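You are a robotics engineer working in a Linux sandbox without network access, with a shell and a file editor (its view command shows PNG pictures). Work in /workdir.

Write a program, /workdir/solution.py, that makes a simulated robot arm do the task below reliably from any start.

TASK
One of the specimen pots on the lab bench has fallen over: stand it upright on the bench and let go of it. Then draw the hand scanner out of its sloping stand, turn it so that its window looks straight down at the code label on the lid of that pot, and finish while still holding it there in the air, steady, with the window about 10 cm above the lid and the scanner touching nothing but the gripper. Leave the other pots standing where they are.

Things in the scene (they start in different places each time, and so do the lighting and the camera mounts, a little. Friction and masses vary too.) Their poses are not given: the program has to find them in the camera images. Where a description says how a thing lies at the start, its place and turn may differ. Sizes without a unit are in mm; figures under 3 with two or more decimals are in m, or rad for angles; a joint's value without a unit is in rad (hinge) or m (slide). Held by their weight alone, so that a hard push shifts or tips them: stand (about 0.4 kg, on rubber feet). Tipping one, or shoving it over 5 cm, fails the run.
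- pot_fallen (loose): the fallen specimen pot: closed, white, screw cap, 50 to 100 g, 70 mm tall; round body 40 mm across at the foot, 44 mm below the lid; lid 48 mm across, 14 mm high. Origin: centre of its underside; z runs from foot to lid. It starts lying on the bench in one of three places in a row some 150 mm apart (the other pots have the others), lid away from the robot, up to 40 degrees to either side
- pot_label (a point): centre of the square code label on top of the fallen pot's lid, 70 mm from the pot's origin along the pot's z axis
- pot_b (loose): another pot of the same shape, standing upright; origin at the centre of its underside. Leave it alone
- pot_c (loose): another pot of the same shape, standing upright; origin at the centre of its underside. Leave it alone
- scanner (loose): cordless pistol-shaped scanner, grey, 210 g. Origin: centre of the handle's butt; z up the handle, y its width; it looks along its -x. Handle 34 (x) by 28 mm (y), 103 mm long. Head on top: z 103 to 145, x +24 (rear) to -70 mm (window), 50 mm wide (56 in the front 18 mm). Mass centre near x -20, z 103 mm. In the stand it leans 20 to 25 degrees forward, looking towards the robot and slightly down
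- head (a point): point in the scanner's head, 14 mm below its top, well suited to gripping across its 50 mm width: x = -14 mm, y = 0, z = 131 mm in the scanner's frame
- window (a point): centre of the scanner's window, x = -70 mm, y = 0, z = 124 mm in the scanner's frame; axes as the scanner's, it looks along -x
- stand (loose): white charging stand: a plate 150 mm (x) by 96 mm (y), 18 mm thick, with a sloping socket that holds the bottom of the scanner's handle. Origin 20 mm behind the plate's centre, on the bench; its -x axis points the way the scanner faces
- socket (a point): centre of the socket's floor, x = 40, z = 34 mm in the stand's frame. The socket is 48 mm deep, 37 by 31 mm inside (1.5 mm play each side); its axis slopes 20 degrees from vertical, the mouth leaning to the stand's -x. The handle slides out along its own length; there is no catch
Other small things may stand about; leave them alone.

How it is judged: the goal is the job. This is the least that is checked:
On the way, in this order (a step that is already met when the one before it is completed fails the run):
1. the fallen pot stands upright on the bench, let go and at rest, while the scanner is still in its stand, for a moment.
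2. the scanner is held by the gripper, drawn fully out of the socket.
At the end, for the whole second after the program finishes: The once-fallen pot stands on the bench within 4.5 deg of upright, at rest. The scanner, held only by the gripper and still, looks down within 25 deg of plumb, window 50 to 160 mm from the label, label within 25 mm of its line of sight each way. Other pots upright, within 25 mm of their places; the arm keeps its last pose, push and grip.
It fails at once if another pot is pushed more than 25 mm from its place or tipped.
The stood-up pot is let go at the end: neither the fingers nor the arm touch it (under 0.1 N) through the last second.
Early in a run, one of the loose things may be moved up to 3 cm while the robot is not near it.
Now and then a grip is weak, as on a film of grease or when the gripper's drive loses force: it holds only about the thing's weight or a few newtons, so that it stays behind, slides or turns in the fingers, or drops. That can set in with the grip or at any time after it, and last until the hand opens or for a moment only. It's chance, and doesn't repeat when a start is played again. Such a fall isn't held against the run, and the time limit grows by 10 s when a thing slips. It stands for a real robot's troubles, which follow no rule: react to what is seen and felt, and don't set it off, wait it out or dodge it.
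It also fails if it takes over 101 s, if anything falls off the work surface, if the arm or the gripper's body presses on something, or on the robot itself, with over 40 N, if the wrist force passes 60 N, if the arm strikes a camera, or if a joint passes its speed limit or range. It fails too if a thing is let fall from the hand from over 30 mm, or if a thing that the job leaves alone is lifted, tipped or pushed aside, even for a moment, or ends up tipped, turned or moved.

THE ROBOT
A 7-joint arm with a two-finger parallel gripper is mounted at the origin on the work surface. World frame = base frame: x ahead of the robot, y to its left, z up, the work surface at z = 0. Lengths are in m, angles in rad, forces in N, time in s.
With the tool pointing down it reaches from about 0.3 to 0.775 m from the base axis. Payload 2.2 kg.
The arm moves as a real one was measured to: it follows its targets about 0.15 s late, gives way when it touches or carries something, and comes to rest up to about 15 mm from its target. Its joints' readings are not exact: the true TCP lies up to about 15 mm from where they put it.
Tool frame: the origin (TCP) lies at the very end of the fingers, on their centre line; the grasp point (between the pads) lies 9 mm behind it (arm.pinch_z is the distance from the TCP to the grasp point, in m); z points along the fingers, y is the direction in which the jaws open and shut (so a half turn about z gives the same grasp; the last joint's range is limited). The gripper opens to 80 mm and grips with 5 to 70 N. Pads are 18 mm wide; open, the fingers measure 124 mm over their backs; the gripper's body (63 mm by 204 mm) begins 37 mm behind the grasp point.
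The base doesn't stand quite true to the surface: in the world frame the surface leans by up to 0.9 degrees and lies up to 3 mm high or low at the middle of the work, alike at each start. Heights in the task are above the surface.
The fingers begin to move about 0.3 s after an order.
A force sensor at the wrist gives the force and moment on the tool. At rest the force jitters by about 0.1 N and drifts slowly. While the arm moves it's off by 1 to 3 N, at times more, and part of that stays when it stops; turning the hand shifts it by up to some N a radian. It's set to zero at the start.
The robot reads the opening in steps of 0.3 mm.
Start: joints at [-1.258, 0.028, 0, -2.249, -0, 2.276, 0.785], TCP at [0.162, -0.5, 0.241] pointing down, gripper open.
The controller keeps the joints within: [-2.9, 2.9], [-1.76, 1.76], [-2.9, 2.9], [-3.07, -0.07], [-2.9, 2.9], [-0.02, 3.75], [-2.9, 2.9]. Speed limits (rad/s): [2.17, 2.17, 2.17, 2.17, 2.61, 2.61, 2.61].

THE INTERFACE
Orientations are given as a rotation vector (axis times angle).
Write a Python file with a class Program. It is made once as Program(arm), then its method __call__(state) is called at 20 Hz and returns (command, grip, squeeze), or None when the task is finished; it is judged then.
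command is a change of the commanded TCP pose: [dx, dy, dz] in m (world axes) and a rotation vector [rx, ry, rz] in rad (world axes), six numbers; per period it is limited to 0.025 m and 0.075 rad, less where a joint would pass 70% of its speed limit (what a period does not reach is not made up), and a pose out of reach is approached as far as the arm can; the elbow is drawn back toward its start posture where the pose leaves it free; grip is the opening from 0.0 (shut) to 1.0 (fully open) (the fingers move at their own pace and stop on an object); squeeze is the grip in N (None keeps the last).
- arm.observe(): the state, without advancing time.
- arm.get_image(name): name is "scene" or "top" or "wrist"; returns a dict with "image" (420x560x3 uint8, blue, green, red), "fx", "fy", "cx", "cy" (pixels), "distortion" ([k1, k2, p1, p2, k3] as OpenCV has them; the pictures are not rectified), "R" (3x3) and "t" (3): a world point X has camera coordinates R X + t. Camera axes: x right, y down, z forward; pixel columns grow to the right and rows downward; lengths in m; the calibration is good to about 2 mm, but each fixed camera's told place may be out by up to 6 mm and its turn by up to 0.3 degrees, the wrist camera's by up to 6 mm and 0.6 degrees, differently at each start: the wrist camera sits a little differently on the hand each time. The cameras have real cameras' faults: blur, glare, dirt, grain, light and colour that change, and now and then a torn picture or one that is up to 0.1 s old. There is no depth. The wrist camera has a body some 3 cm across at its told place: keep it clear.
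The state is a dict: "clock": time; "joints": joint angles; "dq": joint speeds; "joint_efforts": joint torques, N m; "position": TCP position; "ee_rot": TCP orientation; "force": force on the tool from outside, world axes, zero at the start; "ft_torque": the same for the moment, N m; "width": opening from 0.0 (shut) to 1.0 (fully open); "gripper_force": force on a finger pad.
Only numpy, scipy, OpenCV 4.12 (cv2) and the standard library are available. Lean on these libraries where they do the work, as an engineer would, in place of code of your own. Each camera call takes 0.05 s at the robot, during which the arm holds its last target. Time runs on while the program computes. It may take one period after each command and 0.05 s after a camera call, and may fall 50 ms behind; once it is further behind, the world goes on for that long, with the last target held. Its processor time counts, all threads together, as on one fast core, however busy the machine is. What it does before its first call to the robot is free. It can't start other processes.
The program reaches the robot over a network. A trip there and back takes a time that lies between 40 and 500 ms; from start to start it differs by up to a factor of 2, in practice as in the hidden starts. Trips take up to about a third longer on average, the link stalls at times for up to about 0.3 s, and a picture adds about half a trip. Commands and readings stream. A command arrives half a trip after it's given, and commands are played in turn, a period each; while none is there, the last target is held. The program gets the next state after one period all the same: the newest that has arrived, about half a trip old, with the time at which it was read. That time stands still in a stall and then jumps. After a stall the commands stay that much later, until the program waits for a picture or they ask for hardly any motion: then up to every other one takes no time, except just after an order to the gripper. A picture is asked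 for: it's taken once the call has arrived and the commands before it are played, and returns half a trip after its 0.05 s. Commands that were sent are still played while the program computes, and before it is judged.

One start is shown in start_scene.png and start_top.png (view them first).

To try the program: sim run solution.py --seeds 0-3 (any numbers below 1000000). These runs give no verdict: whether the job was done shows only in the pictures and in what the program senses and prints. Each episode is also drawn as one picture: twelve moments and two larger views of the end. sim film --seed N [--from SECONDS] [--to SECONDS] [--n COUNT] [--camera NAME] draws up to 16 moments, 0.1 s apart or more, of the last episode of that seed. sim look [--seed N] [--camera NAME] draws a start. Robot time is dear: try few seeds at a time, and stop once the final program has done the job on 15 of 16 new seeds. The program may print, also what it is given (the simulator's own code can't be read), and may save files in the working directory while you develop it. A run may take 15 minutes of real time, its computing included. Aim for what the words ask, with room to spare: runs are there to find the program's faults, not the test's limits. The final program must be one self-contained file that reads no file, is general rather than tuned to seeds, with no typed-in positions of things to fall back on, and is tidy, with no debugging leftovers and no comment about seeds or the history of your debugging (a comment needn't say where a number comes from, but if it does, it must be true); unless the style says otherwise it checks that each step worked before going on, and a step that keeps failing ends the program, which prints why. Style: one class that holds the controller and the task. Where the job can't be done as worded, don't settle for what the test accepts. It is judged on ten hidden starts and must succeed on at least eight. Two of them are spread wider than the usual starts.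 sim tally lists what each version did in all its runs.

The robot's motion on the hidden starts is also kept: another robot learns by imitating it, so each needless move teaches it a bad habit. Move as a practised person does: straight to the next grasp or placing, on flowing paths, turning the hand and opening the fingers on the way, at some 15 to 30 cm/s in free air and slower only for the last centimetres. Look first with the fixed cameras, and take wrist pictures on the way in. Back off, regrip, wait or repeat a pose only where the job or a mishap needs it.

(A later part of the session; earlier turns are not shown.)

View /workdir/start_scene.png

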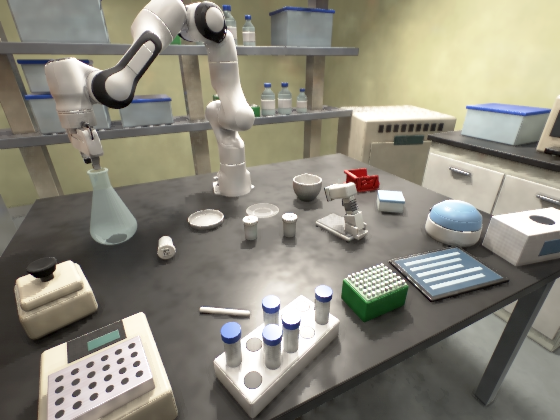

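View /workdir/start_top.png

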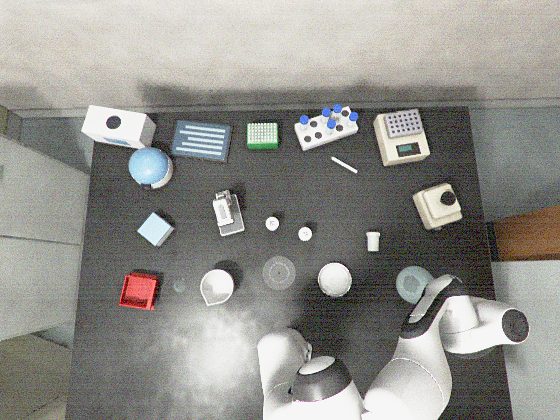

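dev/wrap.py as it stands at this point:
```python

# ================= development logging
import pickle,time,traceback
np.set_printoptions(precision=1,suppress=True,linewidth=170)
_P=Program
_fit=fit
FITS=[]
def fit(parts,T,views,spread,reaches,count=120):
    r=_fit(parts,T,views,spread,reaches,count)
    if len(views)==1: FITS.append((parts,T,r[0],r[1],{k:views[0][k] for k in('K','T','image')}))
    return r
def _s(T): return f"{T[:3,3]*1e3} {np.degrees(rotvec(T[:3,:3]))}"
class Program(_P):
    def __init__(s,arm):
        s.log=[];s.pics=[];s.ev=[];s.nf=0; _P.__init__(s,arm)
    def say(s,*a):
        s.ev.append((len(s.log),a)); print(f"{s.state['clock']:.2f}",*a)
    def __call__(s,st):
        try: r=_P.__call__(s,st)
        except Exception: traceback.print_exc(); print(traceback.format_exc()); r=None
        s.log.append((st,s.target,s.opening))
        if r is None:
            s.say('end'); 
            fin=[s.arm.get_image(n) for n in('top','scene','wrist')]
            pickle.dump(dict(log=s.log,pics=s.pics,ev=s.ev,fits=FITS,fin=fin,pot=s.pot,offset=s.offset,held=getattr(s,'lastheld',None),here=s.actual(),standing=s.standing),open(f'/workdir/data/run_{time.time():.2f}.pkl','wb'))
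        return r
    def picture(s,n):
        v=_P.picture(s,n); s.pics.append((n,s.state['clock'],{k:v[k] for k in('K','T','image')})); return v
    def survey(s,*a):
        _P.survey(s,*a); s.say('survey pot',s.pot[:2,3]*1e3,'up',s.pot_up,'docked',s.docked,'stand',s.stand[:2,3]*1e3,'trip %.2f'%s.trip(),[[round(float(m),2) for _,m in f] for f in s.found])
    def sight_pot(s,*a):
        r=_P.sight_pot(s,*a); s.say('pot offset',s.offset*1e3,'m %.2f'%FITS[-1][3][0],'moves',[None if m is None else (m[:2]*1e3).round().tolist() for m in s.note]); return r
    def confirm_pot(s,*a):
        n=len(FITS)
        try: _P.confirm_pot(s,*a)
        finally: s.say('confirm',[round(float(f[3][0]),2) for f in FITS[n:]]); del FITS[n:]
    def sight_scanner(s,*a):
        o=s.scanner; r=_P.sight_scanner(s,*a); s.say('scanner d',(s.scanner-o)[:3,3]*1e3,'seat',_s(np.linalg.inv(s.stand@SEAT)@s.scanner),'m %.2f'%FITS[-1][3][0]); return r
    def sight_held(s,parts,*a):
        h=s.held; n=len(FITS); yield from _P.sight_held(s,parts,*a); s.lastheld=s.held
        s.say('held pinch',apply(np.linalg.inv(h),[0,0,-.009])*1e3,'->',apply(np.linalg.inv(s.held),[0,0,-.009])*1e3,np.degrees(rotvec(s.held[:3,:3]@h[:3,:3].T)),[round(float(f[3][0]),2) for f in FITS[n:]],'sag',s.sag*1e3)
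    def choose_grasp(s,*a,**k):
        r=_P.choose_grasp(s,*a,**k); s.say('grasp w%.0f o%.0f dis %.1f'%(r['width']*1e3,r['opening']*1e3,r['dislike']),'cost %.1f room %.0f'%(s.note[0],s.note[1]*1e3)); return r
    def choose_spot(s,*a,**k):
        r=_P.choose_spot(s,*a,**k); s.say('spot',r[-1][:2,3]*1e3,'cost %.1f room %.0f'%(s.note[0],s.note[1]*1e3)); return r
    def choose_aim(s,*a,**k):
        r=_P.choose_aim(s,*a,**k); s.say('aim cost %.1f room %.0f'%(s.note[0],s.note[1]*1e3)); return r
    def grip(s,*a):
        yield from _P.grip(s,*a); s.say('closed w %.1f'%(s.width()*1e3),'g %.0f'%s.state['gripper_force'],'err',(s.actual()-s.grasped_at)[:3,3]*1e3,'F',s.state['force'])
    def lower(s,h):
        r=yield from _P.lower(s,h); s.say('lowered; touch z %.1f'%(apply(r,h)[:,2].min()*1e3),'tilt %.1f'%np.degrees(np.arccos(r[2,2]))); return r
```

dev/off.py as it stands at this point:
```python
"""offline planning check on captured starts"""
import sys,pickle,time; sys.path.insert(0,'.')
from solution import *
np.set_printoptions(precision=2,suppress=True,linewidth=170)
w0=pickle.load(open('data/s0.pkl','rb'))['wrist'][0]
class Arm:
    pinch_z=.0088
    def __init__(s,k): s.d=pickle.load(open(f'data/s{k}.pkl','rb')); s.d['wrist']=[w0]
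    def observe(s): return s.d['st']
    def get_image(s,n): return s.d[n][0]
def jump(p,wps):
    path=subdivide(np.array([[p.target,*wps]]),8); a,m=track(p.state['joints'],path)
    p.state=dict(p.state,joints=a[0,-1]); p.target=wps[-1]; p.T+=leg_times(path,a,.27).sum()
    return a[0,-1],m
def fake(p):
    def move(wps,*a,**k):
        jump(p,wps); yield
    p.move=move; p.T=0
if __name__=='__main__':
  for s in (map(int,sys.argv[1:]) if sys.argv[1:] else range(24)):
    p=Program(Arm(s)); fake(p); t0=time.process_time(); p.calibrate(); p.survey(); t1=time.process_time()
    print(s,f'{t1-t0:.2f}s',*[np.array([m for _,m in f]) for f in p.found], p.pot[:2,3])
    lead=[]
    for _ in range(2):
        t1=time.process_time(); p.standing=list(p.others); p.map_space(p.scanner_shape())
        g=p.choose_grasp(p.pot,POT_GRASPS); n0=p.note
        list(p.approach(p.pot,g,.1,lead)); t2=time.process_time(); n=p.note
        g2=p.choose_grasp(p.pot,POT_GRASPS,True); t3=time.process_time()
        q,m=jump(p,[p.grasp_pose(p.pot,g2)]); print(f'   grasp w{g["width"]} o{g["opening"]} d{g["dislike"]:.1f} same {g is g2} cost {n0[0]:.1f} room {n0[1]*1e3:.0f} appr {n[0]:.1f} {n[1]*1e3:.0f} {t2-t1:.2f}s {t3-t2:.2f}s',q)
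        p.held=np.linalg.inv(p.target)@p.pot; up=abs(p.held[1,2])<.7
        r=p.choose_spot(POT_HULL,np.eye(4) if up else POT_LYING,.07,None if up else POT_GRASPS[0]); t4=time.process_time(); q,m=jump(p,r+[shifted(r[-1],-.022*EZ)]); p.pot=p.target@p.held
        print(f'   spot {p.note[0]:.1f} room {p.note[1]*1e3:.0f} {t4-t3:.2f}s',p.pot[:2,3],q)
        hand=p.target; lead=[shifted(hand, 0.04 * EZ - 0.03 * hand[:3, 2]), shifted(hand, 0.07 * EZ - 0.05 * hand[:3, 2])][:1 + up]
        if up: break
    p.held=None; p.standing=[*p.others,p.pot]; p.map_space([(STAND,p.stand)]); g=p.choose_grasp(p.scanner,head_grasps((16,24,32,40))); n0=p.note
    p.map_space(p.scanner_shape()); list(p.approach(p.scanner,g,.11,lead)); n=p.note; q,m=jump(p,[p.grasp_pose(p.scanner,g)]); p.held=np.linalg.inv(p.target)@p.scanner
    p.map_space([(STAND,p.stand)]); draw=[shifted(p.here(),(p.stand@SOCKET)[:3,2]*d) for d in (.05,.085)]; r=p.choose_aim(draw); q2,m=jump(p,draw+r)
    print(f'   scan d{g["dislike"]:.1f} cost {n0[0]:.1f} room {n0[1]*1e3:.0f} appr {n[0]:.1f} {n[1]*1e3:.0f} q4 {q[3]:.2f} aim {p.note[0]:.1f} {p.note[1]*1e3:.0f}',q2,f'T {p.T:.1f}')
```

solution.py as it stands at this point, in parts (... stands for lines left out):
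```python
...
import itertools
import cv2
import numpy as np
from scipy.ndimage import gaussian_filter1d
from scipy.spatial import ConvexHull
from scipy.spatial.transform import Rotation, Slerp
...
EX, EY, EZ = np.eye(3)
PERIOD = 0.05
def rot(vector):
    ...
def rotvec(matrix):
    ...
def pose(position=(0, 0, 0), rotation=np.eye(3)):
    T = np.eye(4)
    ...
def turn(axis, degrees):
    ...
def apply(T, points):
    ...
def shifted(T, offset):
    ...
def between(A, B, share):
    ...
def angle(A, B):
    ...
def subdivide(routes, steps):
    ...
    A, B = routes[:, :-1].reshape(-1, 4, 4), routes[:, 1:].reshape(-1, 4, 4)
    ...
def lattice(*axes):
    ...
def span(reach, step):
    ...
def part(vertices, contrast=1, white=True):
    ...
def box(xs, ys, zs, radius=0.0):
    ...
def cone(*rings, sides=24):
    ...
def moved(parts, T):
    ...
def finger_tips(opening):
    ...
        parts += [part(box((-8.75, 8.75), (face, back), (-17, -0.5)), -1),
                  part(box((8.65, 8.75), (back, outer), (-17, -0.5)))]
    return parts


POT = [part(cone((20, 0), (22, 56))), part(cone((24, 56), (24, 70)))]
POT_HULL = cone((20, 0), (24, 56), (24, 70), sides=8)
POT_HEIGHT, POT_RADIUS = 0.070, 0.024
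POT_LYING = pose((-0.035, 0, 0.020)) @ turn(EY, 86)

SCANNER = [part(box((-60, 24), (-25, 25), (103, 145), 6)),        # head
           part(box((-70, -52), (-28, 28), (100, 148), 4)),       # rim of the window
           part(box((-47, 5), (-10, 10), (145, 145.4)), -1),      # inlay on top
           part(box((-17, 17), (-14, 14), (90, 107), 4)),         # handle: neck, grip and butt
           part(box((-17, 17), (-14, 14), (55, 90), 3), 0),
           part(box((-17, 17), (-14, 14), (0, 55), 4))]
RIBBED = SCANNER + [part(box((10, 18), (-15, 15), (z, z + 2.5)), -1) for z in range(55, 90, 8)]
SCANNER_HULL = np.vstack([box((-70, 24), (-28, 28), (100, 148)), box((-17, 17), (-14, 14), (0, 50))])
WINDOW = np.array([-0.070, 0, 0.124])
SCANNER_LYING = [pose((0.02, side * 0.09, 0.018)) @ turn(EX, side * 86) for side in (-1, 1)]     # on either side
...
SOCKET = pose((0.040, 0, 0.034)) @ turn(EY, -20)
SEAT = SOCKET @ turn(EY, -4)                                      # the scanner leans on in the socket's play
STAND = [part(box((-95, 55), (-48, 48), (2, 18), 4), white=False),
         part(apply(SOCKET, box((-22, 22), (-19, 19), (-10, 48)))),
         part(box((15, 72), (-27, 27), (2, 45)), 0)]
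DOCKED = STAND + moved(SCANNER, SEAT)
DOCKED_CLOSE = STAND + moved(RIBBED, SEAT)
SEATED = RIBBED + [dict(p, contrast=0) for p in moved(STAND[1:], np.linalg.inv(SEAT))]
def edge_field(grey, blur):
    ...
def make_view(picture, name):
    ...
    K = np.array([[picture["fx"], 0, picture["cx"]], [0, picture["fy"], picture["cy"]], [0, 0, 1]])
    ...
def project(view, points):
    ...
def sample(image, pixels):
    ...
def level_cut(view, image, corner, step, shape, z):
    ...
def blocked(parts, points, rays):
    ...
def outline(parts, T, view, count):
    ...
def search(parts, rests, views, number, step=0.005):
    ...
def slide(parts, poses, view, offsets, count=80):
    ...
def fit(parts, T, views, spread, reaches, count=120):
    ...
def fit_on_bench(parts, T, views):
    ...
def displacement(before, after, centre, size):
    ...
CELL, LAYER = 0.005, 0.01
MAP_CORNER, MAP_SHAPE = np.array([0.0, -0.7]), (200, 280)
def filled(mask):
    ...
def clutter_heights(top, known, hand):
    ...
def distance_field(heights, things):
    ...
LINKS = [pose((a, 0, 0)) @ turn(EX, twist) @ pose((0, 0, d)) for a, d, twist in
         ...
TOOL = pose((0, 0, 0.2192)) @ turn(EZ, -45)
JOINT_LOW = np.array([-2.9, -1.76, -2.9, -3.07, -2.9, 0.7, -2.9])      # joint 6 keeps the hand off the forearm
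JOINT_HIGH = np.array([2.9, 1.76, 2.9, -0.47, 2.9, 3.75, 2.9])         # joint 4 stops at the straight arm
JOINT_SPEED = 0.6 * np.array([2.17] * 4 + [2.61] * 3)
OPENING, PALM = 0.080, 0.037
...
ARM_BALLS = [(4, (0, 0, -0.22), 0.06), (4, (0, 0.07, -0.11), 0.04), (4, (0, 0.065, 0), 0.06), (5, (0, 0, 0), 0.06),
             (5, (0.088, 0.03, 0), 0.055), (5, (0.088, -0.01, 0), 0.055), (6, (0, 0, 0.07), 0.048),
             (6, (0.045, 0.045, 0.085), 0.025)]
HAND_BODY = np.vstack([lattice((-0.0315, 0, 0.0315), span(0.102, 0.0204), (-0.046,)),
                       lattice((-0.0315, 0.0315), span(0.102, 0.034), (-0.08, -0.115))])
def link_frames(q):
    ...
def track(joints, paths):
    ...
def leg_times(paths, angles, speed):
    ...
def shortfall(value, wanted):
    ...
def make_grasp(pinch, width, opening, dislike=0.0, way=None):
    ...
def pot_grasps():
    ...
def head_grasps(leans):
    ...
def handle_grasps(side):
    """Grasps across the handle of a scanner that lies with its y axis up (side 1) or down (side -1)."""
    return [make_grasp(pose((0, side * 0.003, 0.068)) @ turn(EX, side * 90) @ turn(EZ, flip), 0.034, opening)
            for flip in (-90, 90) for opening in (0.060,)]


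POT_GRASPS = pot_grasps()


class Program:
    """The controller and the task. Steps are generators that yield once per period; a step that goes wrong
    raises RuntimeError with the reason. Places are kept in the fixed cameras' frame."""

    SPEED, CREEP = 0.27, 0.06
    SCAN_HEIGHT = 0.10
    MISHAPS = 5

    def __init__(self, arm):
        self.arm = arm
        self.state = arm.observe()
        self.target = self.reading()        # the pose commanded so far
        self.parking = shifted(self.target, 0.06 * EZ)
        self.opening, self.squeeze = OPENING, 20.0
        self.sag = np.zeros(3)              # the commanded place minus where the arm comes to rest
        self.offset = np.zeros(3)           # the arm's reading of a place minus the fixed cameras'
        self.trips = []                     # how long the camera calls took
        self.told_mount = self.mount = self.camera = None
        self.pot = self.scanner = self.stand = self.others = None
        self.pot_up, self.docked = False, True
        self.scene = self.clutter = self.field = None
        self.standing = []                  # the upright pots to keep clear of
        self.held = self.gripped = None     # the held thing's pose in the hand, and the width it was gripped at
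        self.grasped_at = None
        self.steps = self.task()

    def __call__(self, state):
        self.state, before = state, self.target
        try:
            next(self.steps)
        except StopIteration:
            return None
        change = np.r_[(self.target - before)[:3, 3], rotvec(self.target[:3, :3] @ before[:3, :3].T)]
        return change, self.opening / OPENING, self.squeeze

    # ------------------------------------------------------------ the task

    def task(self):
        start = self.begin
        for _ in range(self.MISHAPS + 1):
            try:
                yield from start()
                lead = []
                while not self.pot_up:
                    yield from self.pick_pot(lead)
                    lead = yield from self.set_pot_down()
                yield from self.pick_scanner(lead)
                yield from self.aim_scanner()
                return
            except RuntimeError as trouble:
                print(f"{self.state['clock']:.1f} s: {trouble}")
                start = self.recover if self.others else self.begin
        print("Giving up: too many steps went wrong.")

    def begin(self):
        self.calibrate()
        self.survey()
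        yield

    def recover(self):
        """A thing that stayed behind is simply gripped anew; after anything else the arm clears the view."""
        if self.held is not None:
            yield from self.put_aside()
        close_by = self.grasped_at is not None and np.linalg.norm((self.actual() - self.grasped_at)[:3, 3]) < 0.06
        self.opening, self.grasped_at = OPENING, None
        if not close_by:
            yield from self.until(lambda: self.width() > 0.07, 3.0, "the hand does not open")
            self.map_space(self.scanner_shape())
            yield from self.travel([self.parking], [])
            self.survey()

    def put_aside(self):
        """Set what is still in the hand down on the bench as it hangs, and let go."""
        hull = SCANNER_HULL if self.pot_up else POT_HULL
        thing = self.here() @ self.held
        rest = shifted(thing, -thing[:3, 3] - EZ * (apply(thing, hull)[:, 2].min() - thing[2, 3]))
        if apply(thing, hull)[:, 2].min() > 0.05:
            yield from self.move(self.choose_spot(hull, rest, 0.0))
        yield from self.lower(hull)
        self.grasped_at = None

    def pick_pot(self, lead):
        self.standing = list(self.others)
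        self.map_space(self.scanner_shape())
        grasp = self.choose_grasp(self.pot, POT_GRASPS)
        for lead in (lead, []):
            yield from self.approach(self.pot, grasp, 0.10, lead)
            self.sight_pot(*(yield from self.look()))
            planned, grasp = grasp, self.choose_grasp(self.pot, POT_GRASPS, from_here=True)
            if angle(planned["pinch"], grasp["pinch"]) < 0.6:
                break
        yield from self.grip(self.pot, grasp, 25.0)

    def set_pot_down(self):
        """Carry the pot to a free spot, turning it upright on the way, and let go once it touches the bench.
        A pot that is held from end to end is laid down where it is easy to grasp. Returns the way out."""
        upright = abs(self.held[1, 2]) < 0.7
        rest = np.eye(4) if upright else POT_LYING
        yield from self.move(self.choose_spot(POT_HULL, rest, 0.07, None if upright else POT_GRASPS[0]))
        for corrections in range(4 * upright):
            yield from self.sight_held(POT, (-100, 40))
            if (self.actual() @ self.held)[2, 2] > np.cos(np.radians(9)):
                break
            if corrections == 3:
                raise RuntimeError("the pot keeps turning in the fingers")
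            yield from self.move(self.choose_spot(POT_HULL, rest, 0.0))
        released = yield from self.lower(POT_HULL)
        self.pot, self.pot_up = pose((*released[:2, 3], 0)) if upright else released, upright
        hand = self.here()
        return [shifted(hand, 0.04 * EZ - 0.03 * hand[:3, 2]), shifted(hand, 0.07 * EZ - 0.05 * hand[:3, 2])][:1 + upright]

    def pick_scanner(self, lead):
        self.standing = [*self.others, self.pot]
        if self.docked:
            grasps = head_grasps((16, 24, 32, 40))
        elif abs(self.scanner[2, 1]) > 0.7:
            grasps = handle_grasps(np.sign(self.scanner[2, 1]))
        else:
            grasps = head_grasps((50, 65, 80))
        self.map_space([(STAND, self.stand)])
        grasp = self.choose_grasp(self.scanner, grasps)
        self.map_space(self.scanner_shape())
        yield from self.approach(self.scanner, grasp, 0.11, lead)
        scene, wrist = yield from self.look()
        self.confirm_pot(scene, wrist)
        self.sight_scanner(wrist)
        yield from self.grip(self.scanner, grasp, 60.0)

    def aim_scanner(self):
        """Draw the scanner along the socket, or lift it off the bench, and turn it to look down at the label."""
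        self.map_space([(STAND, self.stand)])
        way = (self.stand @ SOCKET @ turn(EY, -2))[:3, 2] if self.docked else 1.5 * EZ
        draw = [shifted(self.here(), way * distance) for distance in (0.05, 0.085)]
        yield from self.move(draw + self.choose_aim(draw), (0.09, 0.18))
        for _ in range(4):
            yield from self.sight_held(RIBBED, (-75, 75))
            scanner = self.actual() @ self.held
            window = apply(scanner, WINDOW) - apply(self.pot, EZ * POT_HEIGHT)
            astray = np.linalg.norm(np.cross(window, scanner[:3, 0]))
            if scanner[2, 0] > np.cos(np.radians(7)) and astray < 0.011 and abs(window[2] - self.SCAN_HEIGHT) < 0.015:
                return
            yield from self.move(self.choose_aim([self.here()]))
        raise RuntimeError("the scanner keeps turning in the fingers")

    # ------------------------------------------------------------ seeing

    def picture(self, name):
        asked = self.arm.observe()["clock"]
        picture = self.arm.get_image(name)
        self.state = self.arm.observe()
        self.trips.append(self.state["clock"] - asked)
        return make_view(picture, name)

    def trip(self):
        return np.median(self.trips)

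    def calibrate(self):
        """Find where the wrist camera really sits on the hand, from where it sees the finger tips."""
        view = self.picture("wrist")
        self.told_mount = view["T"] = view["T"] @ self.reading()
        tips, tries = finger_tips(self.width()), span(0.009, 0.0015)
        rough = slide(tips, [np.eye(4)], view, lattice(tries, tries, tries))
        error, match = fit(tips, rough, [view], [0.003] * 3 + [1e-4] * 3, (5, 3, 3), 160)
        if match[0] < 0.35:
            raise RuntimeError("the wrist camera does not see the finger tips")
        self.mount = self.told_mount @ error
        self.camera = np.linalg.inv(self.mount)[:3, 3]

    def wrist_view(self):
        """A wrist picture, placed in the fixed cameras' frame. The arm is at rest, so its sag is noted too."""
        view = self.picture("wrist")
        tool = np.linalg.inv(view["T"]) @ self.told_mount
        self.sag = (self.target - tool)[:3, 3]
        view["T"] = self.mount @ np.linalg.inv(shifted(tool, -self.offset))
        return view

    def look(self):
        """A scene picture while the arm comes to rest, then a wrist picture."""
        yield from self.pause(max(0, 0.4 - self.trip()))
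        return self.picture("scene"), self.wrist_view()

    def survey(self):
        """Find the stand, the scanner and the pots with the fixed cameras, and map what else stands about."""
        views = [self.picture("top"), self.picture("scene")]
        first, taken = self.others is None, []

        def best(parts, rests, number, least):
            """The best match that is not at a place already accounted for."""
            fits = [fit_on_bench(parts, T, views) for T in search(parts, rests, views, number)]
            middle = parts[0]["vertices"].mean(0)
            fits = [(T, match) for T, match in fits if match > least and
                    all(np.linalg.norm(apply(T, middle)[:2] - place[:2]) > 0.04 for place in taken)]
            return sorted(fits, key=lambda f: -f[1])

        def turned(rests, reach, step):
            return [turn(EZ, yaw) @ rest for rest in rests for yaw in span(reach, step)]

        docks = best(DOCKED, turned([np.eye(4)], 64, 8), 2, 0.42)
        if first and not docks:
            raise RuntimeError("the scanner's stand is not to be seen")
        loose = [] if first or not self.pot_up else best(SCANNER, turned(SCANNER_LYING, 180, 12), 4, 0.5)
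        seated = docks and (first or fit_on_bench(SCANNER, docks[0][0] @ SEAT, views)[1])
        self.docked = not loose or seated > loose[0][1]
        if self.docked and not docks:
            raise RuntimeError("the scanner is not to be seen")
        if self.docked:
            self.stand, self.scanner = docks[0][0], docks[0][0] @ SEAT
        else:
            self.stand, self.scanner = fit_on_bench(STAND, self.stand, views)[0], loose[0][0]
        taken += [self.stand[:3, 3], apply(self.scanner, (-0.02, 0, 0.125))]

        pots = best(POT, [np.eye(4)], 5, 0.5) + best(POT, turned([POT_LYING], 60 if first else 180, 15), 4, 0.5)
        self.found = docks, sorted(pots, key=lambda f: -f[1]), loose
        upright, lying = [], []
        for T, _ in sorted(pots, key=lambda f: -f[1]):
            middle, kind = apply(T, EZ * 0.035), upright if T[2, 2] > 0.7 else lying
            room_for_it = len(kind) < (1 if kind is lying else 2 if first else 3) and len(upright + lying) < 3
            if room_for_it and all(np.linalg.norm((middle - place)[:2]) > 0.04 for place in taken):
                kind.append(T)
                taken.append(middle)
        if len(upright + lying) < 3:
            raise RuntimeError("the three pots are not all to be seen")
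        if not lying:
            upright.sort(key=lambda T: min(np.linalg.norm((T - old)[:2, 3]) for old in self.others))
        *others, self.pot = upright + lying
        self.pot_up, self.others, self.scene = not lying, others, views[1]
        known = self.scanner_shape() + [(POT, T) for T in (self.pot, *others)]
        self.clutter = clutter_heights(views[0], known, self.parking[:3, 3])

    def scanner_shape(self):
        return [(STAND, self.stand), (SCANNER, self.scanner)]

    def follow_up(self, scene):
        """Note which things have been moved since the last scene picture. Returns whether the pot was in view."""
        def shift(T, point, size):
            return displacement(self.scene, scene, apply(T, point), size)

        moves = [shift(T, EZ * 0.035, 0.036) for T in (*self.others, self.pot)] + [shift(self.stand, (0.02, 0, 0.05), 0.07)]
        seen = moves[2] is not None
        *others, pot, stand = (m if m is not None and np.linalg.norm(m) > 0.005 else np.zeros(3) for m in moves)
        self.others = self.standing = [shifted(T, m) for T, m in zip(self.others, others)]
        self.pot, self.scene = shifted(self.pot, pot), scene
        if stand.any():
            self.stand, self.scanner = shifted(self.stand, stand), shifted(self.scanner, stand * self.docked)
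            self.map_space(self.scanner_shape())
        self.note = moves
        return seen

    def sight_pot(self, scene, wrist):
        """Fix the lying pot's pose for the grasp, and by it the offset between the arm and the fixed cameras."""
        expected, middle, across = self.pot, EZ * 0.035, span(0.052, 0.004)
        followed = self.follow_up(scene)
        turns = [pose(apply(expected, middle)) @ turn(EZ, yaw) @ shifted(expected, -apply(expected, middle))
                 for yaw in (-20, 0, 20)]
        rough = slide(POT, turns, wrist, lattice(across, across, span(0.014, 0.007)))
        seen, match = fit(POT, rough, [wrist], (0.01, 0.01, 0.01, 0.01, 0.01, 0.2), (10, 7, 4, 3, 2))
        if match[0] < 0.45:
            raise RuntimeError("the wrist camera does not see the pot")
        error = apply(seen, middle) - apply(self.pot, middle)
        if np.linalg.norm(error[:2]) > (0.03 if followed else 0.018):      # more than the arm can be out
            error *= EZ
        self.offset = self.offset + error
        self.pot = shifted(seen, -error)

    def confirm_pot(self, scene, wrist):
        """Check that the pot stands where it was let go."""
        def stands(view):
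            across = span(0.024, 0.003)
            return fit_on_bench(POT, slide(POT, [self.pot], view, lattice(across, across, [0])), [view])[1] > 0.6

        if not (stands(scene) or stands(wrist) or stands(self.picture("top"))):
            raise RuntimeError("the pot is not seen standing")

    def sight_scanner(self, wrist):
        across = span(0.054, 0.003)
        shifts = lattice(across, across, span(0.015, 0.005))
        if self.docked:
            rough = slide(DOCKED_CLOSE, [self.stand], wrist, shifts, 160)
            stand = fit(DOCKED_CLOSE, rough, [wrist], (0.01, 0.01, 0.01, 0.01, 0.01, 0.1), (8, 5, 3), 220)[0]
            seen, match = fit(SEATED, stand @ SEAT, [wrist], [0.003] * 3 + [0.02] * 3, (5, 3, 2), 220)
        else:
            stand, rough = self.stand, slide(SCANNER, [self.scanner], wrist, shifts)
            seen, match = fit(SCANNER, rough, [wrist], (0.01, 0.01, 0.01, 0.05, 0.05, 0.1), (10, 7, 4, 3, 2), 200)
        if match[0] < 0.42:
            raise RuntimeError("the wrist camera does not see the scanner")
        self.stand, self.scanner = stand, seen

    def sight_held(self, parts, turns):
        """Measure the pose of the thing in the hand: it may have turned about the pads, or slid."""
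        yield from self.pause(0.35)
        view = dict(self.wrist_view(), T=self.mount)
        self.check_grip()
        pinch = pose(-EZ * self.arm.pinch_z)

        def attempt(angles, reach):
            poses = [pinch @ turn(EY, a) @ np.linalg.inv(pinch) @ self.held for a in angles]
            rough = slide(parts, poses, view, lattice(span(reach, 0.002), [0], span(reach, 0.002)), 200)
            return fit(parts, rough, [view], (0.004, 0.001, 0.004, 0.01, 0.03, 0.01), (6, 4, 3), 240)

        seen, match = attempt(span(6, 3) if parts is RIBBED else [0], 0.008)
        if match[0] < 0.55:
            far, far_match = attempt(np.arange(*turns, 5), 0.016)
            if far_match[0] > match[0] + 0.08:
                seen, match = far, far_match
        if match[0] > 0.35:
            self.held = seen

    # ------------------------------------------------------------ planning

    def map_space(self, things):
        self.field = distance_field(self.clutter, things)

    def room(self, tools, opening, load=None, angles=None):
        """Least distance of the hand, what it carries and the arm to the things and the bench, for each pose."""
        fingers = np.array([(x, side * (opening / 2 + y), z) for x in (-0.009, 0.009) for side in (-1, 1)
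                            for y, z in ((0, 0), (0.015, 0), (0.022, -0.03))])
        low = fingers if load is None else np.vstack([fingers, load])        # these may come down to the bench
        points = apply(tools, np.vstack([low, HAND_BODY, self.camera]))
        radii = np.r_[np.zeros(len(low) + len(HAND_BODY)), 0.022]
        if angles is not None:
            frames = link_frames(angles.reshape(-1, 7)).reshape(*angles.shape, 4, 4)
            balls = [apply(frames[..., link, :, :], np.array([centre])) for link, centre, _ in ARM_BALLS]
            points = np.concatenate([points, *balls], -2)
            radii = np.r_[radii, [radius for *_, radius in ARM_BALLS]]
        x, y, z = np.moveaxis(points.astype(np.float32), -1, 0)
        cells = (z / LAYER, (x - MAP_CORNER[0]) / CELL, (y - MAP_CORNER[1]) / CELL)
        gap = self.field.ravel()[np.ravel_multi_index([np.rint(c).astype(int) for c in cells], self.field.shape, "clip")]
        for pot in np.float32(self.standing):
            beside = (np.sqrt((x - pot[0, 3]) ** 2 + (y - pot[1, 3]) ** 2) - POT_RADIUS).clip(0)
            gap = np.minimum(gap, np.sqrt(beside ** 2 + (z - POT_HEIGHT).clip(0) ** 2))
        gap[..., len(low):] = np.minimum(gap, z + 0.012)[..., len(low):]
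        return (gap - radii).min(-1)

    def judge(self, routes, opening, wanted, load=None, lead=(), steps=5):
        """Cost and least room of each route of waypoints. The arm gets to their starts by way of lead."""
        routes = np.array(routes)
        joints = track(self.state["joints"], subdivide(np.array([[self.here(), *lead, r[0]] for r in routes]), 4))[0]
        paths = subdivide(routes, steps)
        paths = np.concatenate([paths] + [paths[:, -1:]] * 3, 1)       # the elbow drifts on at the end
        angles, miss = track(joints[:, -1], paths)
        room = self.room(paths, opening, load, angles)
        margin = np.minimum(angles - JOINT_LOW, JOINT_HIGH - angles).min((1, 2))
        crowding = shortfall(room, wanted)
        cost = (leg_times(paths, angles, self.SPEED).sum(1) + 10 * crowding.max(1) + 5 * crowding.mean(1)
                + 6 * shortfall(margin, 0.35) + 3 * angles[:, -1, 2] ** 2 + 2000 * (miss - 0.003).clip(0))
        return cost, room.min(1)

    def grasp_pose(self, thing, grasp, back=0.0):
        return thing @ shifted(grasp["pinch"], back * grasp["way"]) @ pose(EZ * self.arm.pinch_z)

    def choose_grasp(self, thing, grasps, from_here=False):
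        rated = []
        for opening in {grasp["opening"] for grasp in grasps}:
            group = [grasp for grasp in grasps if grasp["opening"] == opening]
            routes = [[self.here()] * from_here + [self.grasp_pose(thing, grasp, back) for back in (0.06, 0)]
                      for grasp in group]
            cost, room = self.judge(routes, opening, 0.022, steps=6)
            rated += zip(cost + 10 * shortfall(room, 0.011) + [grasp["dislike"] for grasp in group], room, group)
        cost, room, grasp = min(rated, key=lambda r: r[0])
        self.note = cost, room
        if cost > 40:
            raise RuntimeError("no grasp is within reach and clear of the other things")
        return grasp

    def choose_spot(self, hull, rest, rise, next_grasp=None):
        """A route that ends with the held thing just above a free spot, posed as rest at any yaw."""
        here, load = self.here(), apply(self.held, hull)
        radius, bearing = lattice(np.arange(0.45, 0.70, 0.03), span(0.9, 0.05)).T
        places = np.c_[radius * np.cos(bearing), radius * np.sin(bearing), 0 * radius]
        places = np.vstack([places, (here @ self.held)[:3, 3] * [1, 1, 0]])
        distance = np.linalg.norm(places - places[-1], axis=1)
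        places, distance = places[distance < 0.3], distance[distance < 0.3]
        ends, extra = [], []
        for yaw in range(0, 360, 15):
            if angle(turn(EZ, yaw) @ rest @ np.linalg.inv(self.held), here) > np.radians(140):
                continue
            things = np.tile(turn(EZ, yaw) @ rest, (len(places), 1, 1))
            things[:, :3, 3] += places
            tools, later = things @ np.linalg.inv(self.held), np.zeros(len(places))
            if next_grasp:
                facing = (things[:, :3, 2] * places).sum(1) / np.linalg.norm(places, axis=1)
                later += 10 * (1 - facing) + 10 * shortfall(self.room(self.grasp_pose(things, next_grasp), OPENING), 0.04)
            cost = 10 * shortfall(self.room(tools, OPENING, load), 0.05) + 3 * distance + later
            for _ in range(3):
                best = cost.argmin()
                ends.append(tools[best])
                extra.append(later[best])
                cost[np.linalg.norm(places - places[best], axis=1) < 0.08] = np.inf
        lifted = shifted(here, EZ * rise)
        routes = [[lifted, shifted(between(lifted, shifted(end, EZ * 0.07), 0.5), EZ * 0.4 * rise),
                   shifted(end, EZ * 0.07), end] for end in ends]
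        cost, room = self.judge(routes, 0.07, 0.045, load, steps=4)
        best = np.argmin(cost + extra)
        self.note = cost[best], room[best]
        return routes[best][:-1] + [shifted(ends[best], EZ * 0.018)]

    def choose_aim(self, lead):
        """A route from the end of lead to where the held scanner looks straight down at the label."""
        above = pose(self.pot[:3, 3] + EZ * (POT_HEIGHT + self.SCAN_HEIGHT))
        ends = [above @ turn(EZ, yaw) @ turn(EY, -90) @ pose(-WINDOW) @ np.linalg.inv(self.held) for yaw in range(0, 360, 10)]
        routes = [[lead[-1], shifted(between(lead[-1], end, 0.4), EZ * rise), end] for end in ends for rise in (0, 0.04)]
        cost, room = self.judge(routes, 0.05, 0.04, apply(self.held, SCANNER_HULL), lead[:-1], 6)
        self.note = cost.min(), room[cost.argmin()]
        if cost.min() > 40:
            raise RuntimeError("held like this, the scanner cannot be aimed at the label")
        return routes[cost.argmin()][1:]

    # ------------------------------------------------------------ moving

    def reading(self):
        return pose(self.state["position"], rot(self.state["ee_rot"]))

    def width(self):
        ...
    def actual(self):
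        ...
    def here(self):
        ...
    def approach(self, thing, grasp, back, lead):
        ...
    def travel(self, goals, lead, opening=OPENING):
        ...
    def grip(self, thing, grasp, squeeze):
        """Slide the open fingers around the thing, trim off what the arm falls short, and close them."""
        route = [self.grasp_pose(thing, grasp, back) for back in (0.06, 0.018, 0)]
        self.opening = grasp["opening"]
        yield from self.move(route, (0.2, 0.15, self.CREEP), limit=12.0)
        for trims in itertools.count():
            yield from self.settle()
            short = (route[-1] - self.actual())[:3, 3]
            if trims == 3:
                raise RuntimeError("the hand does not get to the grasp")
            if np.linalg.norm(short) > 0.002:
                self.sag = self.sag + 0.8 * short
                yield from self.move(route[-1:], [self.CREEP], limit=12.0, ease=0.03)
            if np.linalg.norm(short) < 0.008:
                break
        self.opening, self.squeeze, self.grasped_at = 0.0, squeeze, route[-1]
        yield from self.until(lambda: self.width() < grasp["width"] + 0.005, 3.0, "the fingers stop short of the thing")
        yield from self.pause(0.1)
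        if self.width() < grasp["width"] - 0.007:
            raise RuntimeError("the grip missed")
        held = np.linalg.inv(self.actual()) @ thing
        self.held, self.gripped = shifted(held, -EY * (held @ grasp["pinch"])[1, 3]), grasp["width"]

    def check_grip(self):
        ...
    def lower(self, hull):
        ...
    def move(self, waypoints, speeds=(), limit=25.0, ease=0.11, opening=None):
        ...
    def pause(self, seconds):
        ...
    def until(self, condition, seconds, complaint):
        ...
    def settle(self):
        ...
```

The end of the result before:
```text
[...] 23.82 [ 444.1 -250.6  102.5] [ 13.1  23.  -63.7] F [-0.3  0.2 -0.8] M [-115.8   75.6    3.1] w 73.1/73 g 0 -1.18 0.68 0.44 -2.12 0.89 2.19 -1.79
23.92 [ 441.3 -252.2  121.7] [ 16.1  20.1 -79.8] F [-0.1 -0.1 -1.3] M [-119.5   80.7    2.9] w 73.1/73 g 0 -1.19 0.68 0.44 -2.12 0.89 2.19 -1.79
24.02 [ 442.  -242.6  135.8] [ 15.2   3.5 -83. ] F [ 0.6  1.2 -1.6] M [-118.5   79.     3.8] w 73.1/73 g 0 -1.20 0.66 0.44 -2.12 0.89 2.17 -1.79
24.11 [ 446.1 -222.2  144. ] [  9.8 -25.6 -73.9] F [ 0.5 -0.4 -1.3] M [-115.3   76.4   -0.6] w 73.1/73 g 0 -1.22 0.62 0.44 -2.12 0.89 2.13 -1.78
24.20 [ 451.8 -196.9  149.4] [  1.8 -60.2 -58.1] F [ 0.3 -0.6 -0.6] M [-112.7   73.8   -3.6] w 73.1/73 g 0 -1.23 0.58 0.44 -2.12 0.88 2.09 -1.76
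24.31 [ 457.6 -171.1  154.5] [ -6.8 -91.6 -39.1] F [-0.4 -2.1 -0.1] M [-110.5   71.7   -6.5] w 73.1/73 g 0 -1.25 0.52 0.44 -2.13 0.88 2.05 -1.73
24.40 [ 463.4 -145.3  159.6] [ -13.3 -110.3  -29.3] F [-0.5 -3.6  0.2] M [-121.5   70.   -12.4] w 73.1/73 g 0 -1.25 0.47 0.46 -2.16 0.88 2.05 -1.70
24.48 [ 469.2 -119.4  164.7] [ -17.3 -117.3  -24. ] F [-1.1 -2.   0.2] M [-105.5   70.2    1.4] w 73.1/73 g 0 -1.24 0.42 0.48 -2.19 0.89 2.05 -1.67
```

```bash
cd /workdir; python3 - <<'E'
s=open('solution.py').read()
a=s.index("        yield from self.move(draw + self.choose_aim(draw)"); b=s.index("    # ------------------------------------------------------------ seeing")
s=s[:a]+'''        yield from self.move(draw + self.choose_aim(draw, peek=True), (0.09, 0.18))
        sighted = False
        for attempt in range(5):
            wrist = yield from self.sight_held(RIBBED, (-75, 75))
            sighted = sighted or self.sight_label(wrist)
            scanner = self.actual() @ self.held
            window = apply(scanner, WINDOW) - apply(self.pot, EZ * POT_HEIGHT)
            astray = np.linalg.norm(np.cross(window, scanner[:3, 0]))
            if scanner[2, 0] > np.cos(np.radians(7)) and astray < 0.011 and abs(window[2] - self.SCAN_HEIGHT) < 0.015:
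                return
            yield from self.move(self.choose_aim([self.here()], peek=not sighted and attempt == 0))
        raise RuntimeError("the scanner keeps turning in the fingers")

'''+s[b:]
s=s.replace('''        view = dict(self.wrist_view(), T=self.mount)
        self.check_grip()''','''        wrist = self.wrist_view()
        view = dict(wrist, T=self.mount)
        self.check_grip()''')
s=s.replace('''        if match[0] > 0.35:
            self.held = seen
''','''        if match[0] > 0.35:
            self.held = seen
        return wrist

    def sight_label(self, wrist):
        """Fix the standing pot's place as the arm reads it in its aiming posture. Returns whether it was seen."""
        if not self.in_sight(apply(np.linalg.inv(self.actual()) @ self.pot, LID_TOP * [0.4, 0.4, 1])).all():
            return False
        across = span(0.033, 0.003)
        rough = slide(POT, [self.pot], wrist, lattice(across, across, span(0.008, 0.008)))
        seen, match = fit(POT, rough, [wrist], (0.01, 0.01, 0.003, 0.001, 0.001, 0.001), (5, 3, 2))
        if match[0] > 0.45:
            self.pot = seen
        return match[0] > 0.45

    def in_sight(self, points):
        """Which points, given in the tool frame, the wrist camera sees past the fingers and the held scanner."""
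        inverse, rays = np.linalg.inv(self.held), self.camera - points
        fingers = [part(box((-11, 11), side * (500 * self.gripped + np.array([0, 24])), (-50, 1))) for side in (-1, 1)]
        hidden = blocked(fingers, points, rays) | blocked(SCANNER, apply(inverse, points), rays @ inverse[:3, :3].T)
        slope = project(dict(K=np.eye(3), T=self.mount), points)
        return ~hidden & (np.abs(slope) < self.view_angles).all(1)
''')
s=s.replace("        self.camera = np.linalg.inv(self.mount)[:3, 3]\n","        self.camera = np.linalg.inv(self.mount)[:3, 3]\n        self.view_angles = 0.95 * view[\"K\"][:2, 2] / view[\"K\"].diagonal()[:2]\n")
s=s.replace("self.told_mount = self.mount = self.camera = None","self.told_mount = self.mount = self.camera = self.view_angles = None")
s=s.replace("POT_HEIGHT, POT_RADIUS","LID_TOP = cone((24, 70), sides=8)\nPOT_HEIGHT, POT_RADIUS",1)
a=s.index("    def choose_aim"); b=s.index("    # ------------------------------------------------------------ moving")
s=s[:a]+'''    def choose_aim(self, lead, peek):
        """A route from the end of lead to where the held scanner looks straight down at the label. There the
        scanner hides the label from the wrist camera, so with peek the route ends a little to one side."""
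        aimed = pose(EZ * (POT_HEIGHT + self.SCAN_HEIGHT)) @ turn(EY, -90) @ pose(-WINDOW) @ np.linalg.inv(self.held)
        asides = []
        if peek:
            shifts = lattice(span(0.2, 0.02), span(0.2, 0.02), [0])
            lids = apply(np.linalg.inv(aimed), (LID_TOP * [1.3, 1.3, 1] - shifts[:, None]).reshape(-1, 3))
            shifts = shifts[self.in_sight(lids).reshape(len(shifts), -1).all(1)]
            asides = [min(half, key=np.linalg.norm) for half in (shifts[shifts[:, 1] >= 0], shifts[shifts[:, 1] < 0]) if len(half)]
        routes = []
        for yaw, aside, rise in itertools.product(range(0, 360, 10), asides or [np.zeros(3)], (0, 0.04)):
            frame = pose(self.pot[:3, 3]) @ turn(EZ, yaw)
            stop = frame @ shifted(aimed, aside)
            routes.append([lead[-1], shifted(between(lead[-1], stop, 0.4), EZ * rise), stop, frame @ aimed])
        cost, room = self.judge(routes, 0.05, 0.04, apply(self.held, SCANNER_HULL), lead[:-1], 5)
        self.note = cost.min(), room[cost.argmin()]
        if cost.min() > 40:
            raise RuntimeError("held like this, the scanner cannot be aimed at the label")
        return routes[cost.argmin()][1:3]

'''+s[b:]
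s=s.replace("shifted(ends[best], EZ * 0.018)","shifted(ends[best], EZ * 0.021)")
s=s.replace("self.sag = self.sag + 0.8 * short","self.sag = self.sag + 0.9 * short").replace("if np.linalg.norm(short) < 0.008:","if np.linalg.norm(short) < 0.011:")
s=s.replace('''        def shift(T, point, size):
            return displacement(self.scene, scene, apply(T, point), size)
''','''        def shift(T, point, size):
            return self.scene and displacement(self.scene, scene, apply(T, point), size)
''')
s=s.replace("        hand = self.here()\n        return [shifted(hand","        self.scene, hand = None, self.here()\n        return [shifted(hand")
open('solution.py','w').write(s)
w=open('dev/wrap.py').read()
w=w.replace("yield from _P.sight_held(s,parts,*a); s.lastheld","r=yield from _P.sight_held(s,parts,*a); s.lastheld").replace("'sag',s.sag*1e3)\n","'sag',s.sag*1e3); return r\n    def sight_label(s,w):\n        p=s.pot; r=_P.sight_label(s,w); s.say('label',r,(s.pot-p)[:3,3]*1e3,'m %.2f'%FITS[-1][3][0]); return r\n")
open('dev/wrap.py','w').write(w)
o=open('dev/off.py').read()
o=o.replace("r=p.choose_aim(draw); q2,m=jump(p,draw+r)","p.gripped=.05; t5=time.process_time(); r=p.choose_aim(draw,True); t5=time.process_time()-t5; n5=p.note; T0=p.T; q2,m=jump(p,draw+r); r2=p.choose_aim([p.here()],False); q2,m=jump(p,r2); print('   peek %.2fs'%t5,np.array(n5),'aside',(r[-1]-r2[-1])[:3,3],'turn %.0f'%np.degrees(angle(r[-1],r2[-1])),'heading %.0f'%np.degrees(np.arctan2(r[-1][1,2],r[-1][0,2])),'T %.1f'%(p.T-T0),p.pot[:2,3],q2)")
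open('dev/off.py','w').write(o)
E
OMP_NUM_THREADS=1 python3 dev/off.py | grep peek
```

```text
   peek 0.13s [2.78 0.03] aside [ 0.06 -0.11 -0.  ] turn 20 heading 80 T 2.5 [0.57 0.06] [-0.03  0.11 -0.01 -2.29  1.32  2.36 -1.34]
   peek 0.13s [3.5  0.03] aside [ 0.13 -0.    0.  ] turn 20 heading 140 T 3.3 [ 0.39 -0.24] [-0.49  0.38 -0.   -1.8  -0.11  1.32 -2.48]
   peek 0.10s [2.67 0.03] aside [ 0.02 -0.13  0.  ] turn 10 heading 60 T 2.4 [ 0.63 -0.06] [-0.33  0.37  0.02 -1.91  1.02  2.04 -1.34]
   peek 0.08s [3.82 0.03] aside [0.11 0.06 0.  ] turn 30 heading 170 T 3.3 [ 0.42 -0.29] [-0.62  0.57 -0.01 -1.51  0.06  1.21 -2.29]
   peek 0.08s [2.77 0.03] aside [ 0.1  -0.08  0.  ] turn 10 heading 100 T 2.5 [ 0.5 -0.1] [-0.45  0.36  0.02 -1.87  0.57  1.54 -1.75]
   peek 0.08s [2.85 0.03] aside [ 0.08 -0.1   0.  ] turn 10 heading 90 T 2.6 [0.45 0.  ] [-0.3  -0.05  0.   -2.47  0.99  2.   -1.54]
   peek 0.10s [2.89 0.03] aside [ 0.06 -0.11  0.  ] turn 0 heading 80 T 2.6 [0.48 0.05] [-0.16 -0.01  0.   -2.43  1.07  2.08 -1.49]
   peek 0.13s [2.61 0.03] aside [ 0.04 -0.12  0.  ] turn 10 heading 70 T 2.3 [0.66 0.03] [-0.23  0.46  0.1  -1.78  0.96  2.02 -1.3 ]
   peek 0.13s [3.22 0.03] aside [ 0.08 -0.1   0.  ] turn 30 heading 90 T 2.9 [ 0.53 -0.11] [-0.37  0.5  -0.03 -1.64  0.5   1.4  -1.82]
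   peek 0.09s [3.03 0.03] aside [ 0.08 -0.14 -0.  ] turn 10 heading 80 T 2.7 [ 0.6  -0.03] [-0.4   0.46  0.09 -1.8   0.91  1.72 -1.51]
   peek 0.12s [2.66 0.03] aside [ 0.1  -0.08  0.  ] turn 10 heading 100 T 2.5 [0.44 0.09] [-0.09 -0.06 -0.   -2.48  1.01  2.02 -1.53]
   peek 0.08s [2.66 0.03] aside [-0.09 -0.08 -0.  ] turn 20 heading 80 T 2.2 [ 0.65 -0.1 ] [-0.31  0.73 -0.09 -1.31  0.76  1.48 -1.5 ]
   peek 0.08s [2.6  0.03] aside [-0.08 -0.1   0.  ] turn 20 heading 90 T 2.3 [0.62 0.11] [-0.04  0.55 -0.02 -1.6   0.8   1.67 -1.48]
   peek 0.09s [2.74 0.03] aside [ 0.08 -0.1   0.  ] turn 20 heading 90 T 2.4 [0.47 0.1 ] [-0.01 -0.1   0.01 -2.55  1.28  2.29 -1.42]
   peek 0.09s [3.11 0.03] aside [ 0.1  -0.08  0.  ] turn 30 heading 100 T 2.8 [ 0.41 -0.2 ] [-0.54  0.35 -0.04 -1.86  0.24  1.36 -2.12]
   peek 0.10s [2.98 0.03] aside [ 0.04 -0.12 -0.  ] turn 30 heading 70 T 2.7 [ 0.54 -0.2 ] [-0.55  0.52 -0.02 -1.62  0.61  1.48 -1.69]
   peek 0.08s [3.4  0.03] aside [0.13 0.02 0.  ] turn 10 heading 150 T 3.1 [ 0.38 -0.24] [-0.49  0.37 -0.01 -1.82 -0.11  1.32 -2.48]
   peek 0.08s [3.09 0.03] aside [ 0.06 -0.11  0.  ] turn 20 heading 80 T 2.9 [ 0.55 -0.14] [-0.48  0.48 -0.   -1.69  0.65  1.55 -1.64]
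   peek 0.10s [3.14 0.03] aside [ 0.08 -0.1   0.  ] turn 20 heading 90 T 2.8 [ 0.49 -0.15] [-0.52  0.39  0.   -1.81  0.52  1.48 -1.8 ]
   peek 0.13s [3.2  0.03] aside [0.12 0.04 0.  ] turn 0 heading 160 T 3.0 [ 0.4  -0.27] [-0.5   0.46 -0.04 -1.69 -0.14  1.28 -2.53]
   peek 0.13s [2.53 0.03] aside [ 0.06 -0.11  0.  ] turn 0 heading 80 T 2.3 [ 0.48 -0.17] [-0.61  0.23 -0.   -2.09  0.78  1.76 -1.61]
   peek 0.13s [2.88 0.03] aside [ 0.06 -0.11  0.  ] turn 10 heading 80 T 2.6 [0.62 0.04] [-0.11  0.29 -0.01 -2.04  1.14  2.17 -1.32]
   peek 0.14s [2.6  0.03] aside [ 0.04 -0.12 -0.  ] turn 20 heading 70 T 2.3 [0.55 0.14] [ 0.03  0.22 -0.   -2.13  1.04  2.05 -1.42]
   peek 0.13s [3.36 0.03] aside [ 0.06 -0.11 -0.  ] turn 30 heading 80 T 3.0 [ 0.43 -0.27] [-0.68  0.47 -0.05 -1.68  0.4   1.36 -1.94]
```

```bash
cd /workdir; python3 - <<'E'
s=open('solution.py').read()
s=s.replace('''        self.note = cost.min(), room[cost.argmin()]
        if cost.min() > 40:
            raise RuntimeError("held like''','''        start, _, stop, end = np.swapaxes(routes, 0, 1)
        first, last, direct = (np.linalg.norm((B - A)[:, :3, 3], axis=1) for A, B in ((start, stop), (stop, end), (start, end)))
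        cost += 15 * (first + last - direct) + (0 if peek else 3 * angle(start, end))
        self.note = cost.min(), room[cost.argmin()]
        if cost.min() > 40:
            raise RuntimeError("held like''')
open('solution.py','w').write(s)
E
OMP_NUM_THREADS=1 python3 dev/off.py | grep peek
```

```text
   peek 0.08s [5.6  0.03] aside [-0.11 -0.07  0.  ] turn 0 heading 70 T 2.5 [0.57 0.06] [ 0.16  0.16 -0.26 -2.22  1.21  2.18 -1.38]
   peek 0.09s [4.67 0.03] aside [0.12 0.04 0.  ] turn 0 heading 160 T 3.4 [ 0.39 -0.24] [-0.5   0.38  0.   -1.8  -0.11  1.32 -2.48]
   peek 0.08s [4.43 0.03] aside [-0.13  0.02  0.  ] turn 0 heading 30 T 2.5 [ 0.63 -0.06] [ 0.07  0.22 -0.21 -2.17  1.59  2.62 -1.23]
   peek 0.10s [4.66 0.03] aside [0.11 0.06 0.  ] turn 0 heading 170 T 3.4 [ 0.42 -0.29] [-0.52  0.53  0.04 -1.58 -0.26  1.27 -2.63]
   peek 0.08s [3.97 0.03] aside [0.08 0.1  0.  ] turn 0 heading -170 T 2.9 [ 0.5 -0.1] [-0.18  0.54  0.1  -1.57 -0.25  1.25 -2.58]
   peek 0.09s [4.05 0.03] aside [0.1  0.08 0.  ] turn 0 heading 180 T 3.3 [0.45 0.  ] [-0.15  0.39  0.17 -1.8  -0.04  1.31 -2.31]
   peek 0.08s [4.64 0.03] aside [0.11 0.06 0.  ] turn 0 heading 170 T 3.4 [0.48 0.05] [-0.11  0.46  0.16 -1.69  0.12  1.29 -2.14]
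   peek 0.12s [4.25 0.03] aside [-0.13 -0.    0.  ] turn 0 heading 40 T 2.4 [0.66 0.03] [ 0.07  0.29 -0.07 -2.06  1.51  2.62 -1.18]
   peek 0.08s [6.65 0.03] aside [ 0.11 -0.07  0.  ] turn 0 heading 110 T 3.2 [ 0.53 -0.11] [-0.4   0.44 -0.02 -1.74  0.59  1.5  -1.74]
   peek 0.09s [6.45 0.03] aside [-0.16 -0.    0.  ] turn 0 heading 40 T 3.0 [ 0.6  -0.03] [-0.02  0.16 -0.15 -2.26  1.68  2.42 -1.47]
   peek 0.08s [3.86 0.03] aside [0.08 0.1  0.  ] turn 0 heading -170 T 3.2 [0.44 0.09] [ 0.05  0.39  0.16 -1.8  -0.02  1.31 -2.3 ]
   peek 0.08s [3.63 0.03] aside [-0.13  0.02  0.  ] turn 0 heading 30 T 2.2 [ 0.65 -0.1 ] [ 0.04  0.3  -0.26 -2.06  1.52  2.55 -1.19]
   peek 0.09s [4.46 0.03] aside [-0.13 -0.    0.  ] turn 0 heading 40 T 2.6 [0.62 0.11] [ 0.33  0.22 -0.16 -2.17  1.68  2.72 -1.24]
   peek 0.11s [4.56 0.03] aside [0.08 0.1  0.  ] turn 0 heading -170 T 3.4 [0.47 0.1 ] [ 0.07  0.48  0.15 -1.66 -0.03  1.26 -2.3 ]
   peek 0.11s [4.43 0.03] aside [0.12 0.04 0.  ] turn 0 heading 160 T 3.2 [ 0.41 -0.2 ] [-0.46  0.38  0.04 -1.81 -0.07  1.31 -2.41]
   peek 0.08s [6.02 0.03] aside [-0.13 -0.03  0.  ] turn 0 heading 50 T 2.6 [ 0.54 -0.2 ] [-0.31  0.19 -0.26 -2.17  1.15  2.09 -1.41]
   peek 0.08s [4.24 0.03] aside [0.11 0.06 0.  ] turn 0 heading 170 T 3.3 [ 0.38 -0.24] [-0.45  0.35  0.01 -1.85 -0.21  1.35 -2.58]
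   peek 0.08s [6.17 0.03] aside [-0.13 -0.03  0.  ] turn 0 heading 50 T 2.9 [ 0.55 -0.14] [-0.18  0.16 -0.27 -2.22  1.22  2.18 -1.38]
   peek 0.08s [5.18 0.03] aside [0.1  0.08 0.  ] turn 0 heading 180 T 3.4 [ 0.49 -0.15] [-0.32  0.55  0.12 -1.54 -0.22  1.23 -2.52]
   peek 0.08s [4.29 0.03] aside [0.11 0.06 0.  ] turn 0 heading 170 T 3.0 [ 0.4  -0.27] [-0.46  0.43 -0.03 -1.73 -0.24  1.32 -2.63]
   peek 0.08s [4.04 0.03] aside [0.08 0.1  0.  ] turn 10 heading -170 T 3.1 [ 0.48 -0.17] [-0.33  0.54  0.09 -1.56 -0.24  1.24 -2.56]
   peek 0.08s [4.97 0.03] aside [-0.13 -0.03  0.  ] turn 0 heading 50 T 2.5 [0.62 0.04] [ 0.25  0.21 -0.29 -2.17  1.45  2.43 -1.27]
   peek 0.08s [5.56 0.03] aside [-0.12 -0.05  0.  ] turn 0 heading 60 T 2.4 [0.55 0.14] [ 0.36  0.08 -0.22 -2.33  1.47  2.48 -1.32]
   peek 0.13s [4.59 0.03] aside [0.11 0.06 0.  ] turn 0 heading 170 T 3.3 [ 0.43 -0.27] [-0.51  0.54  0.07 -1.57 -0.24  1.25 -2.59]
```

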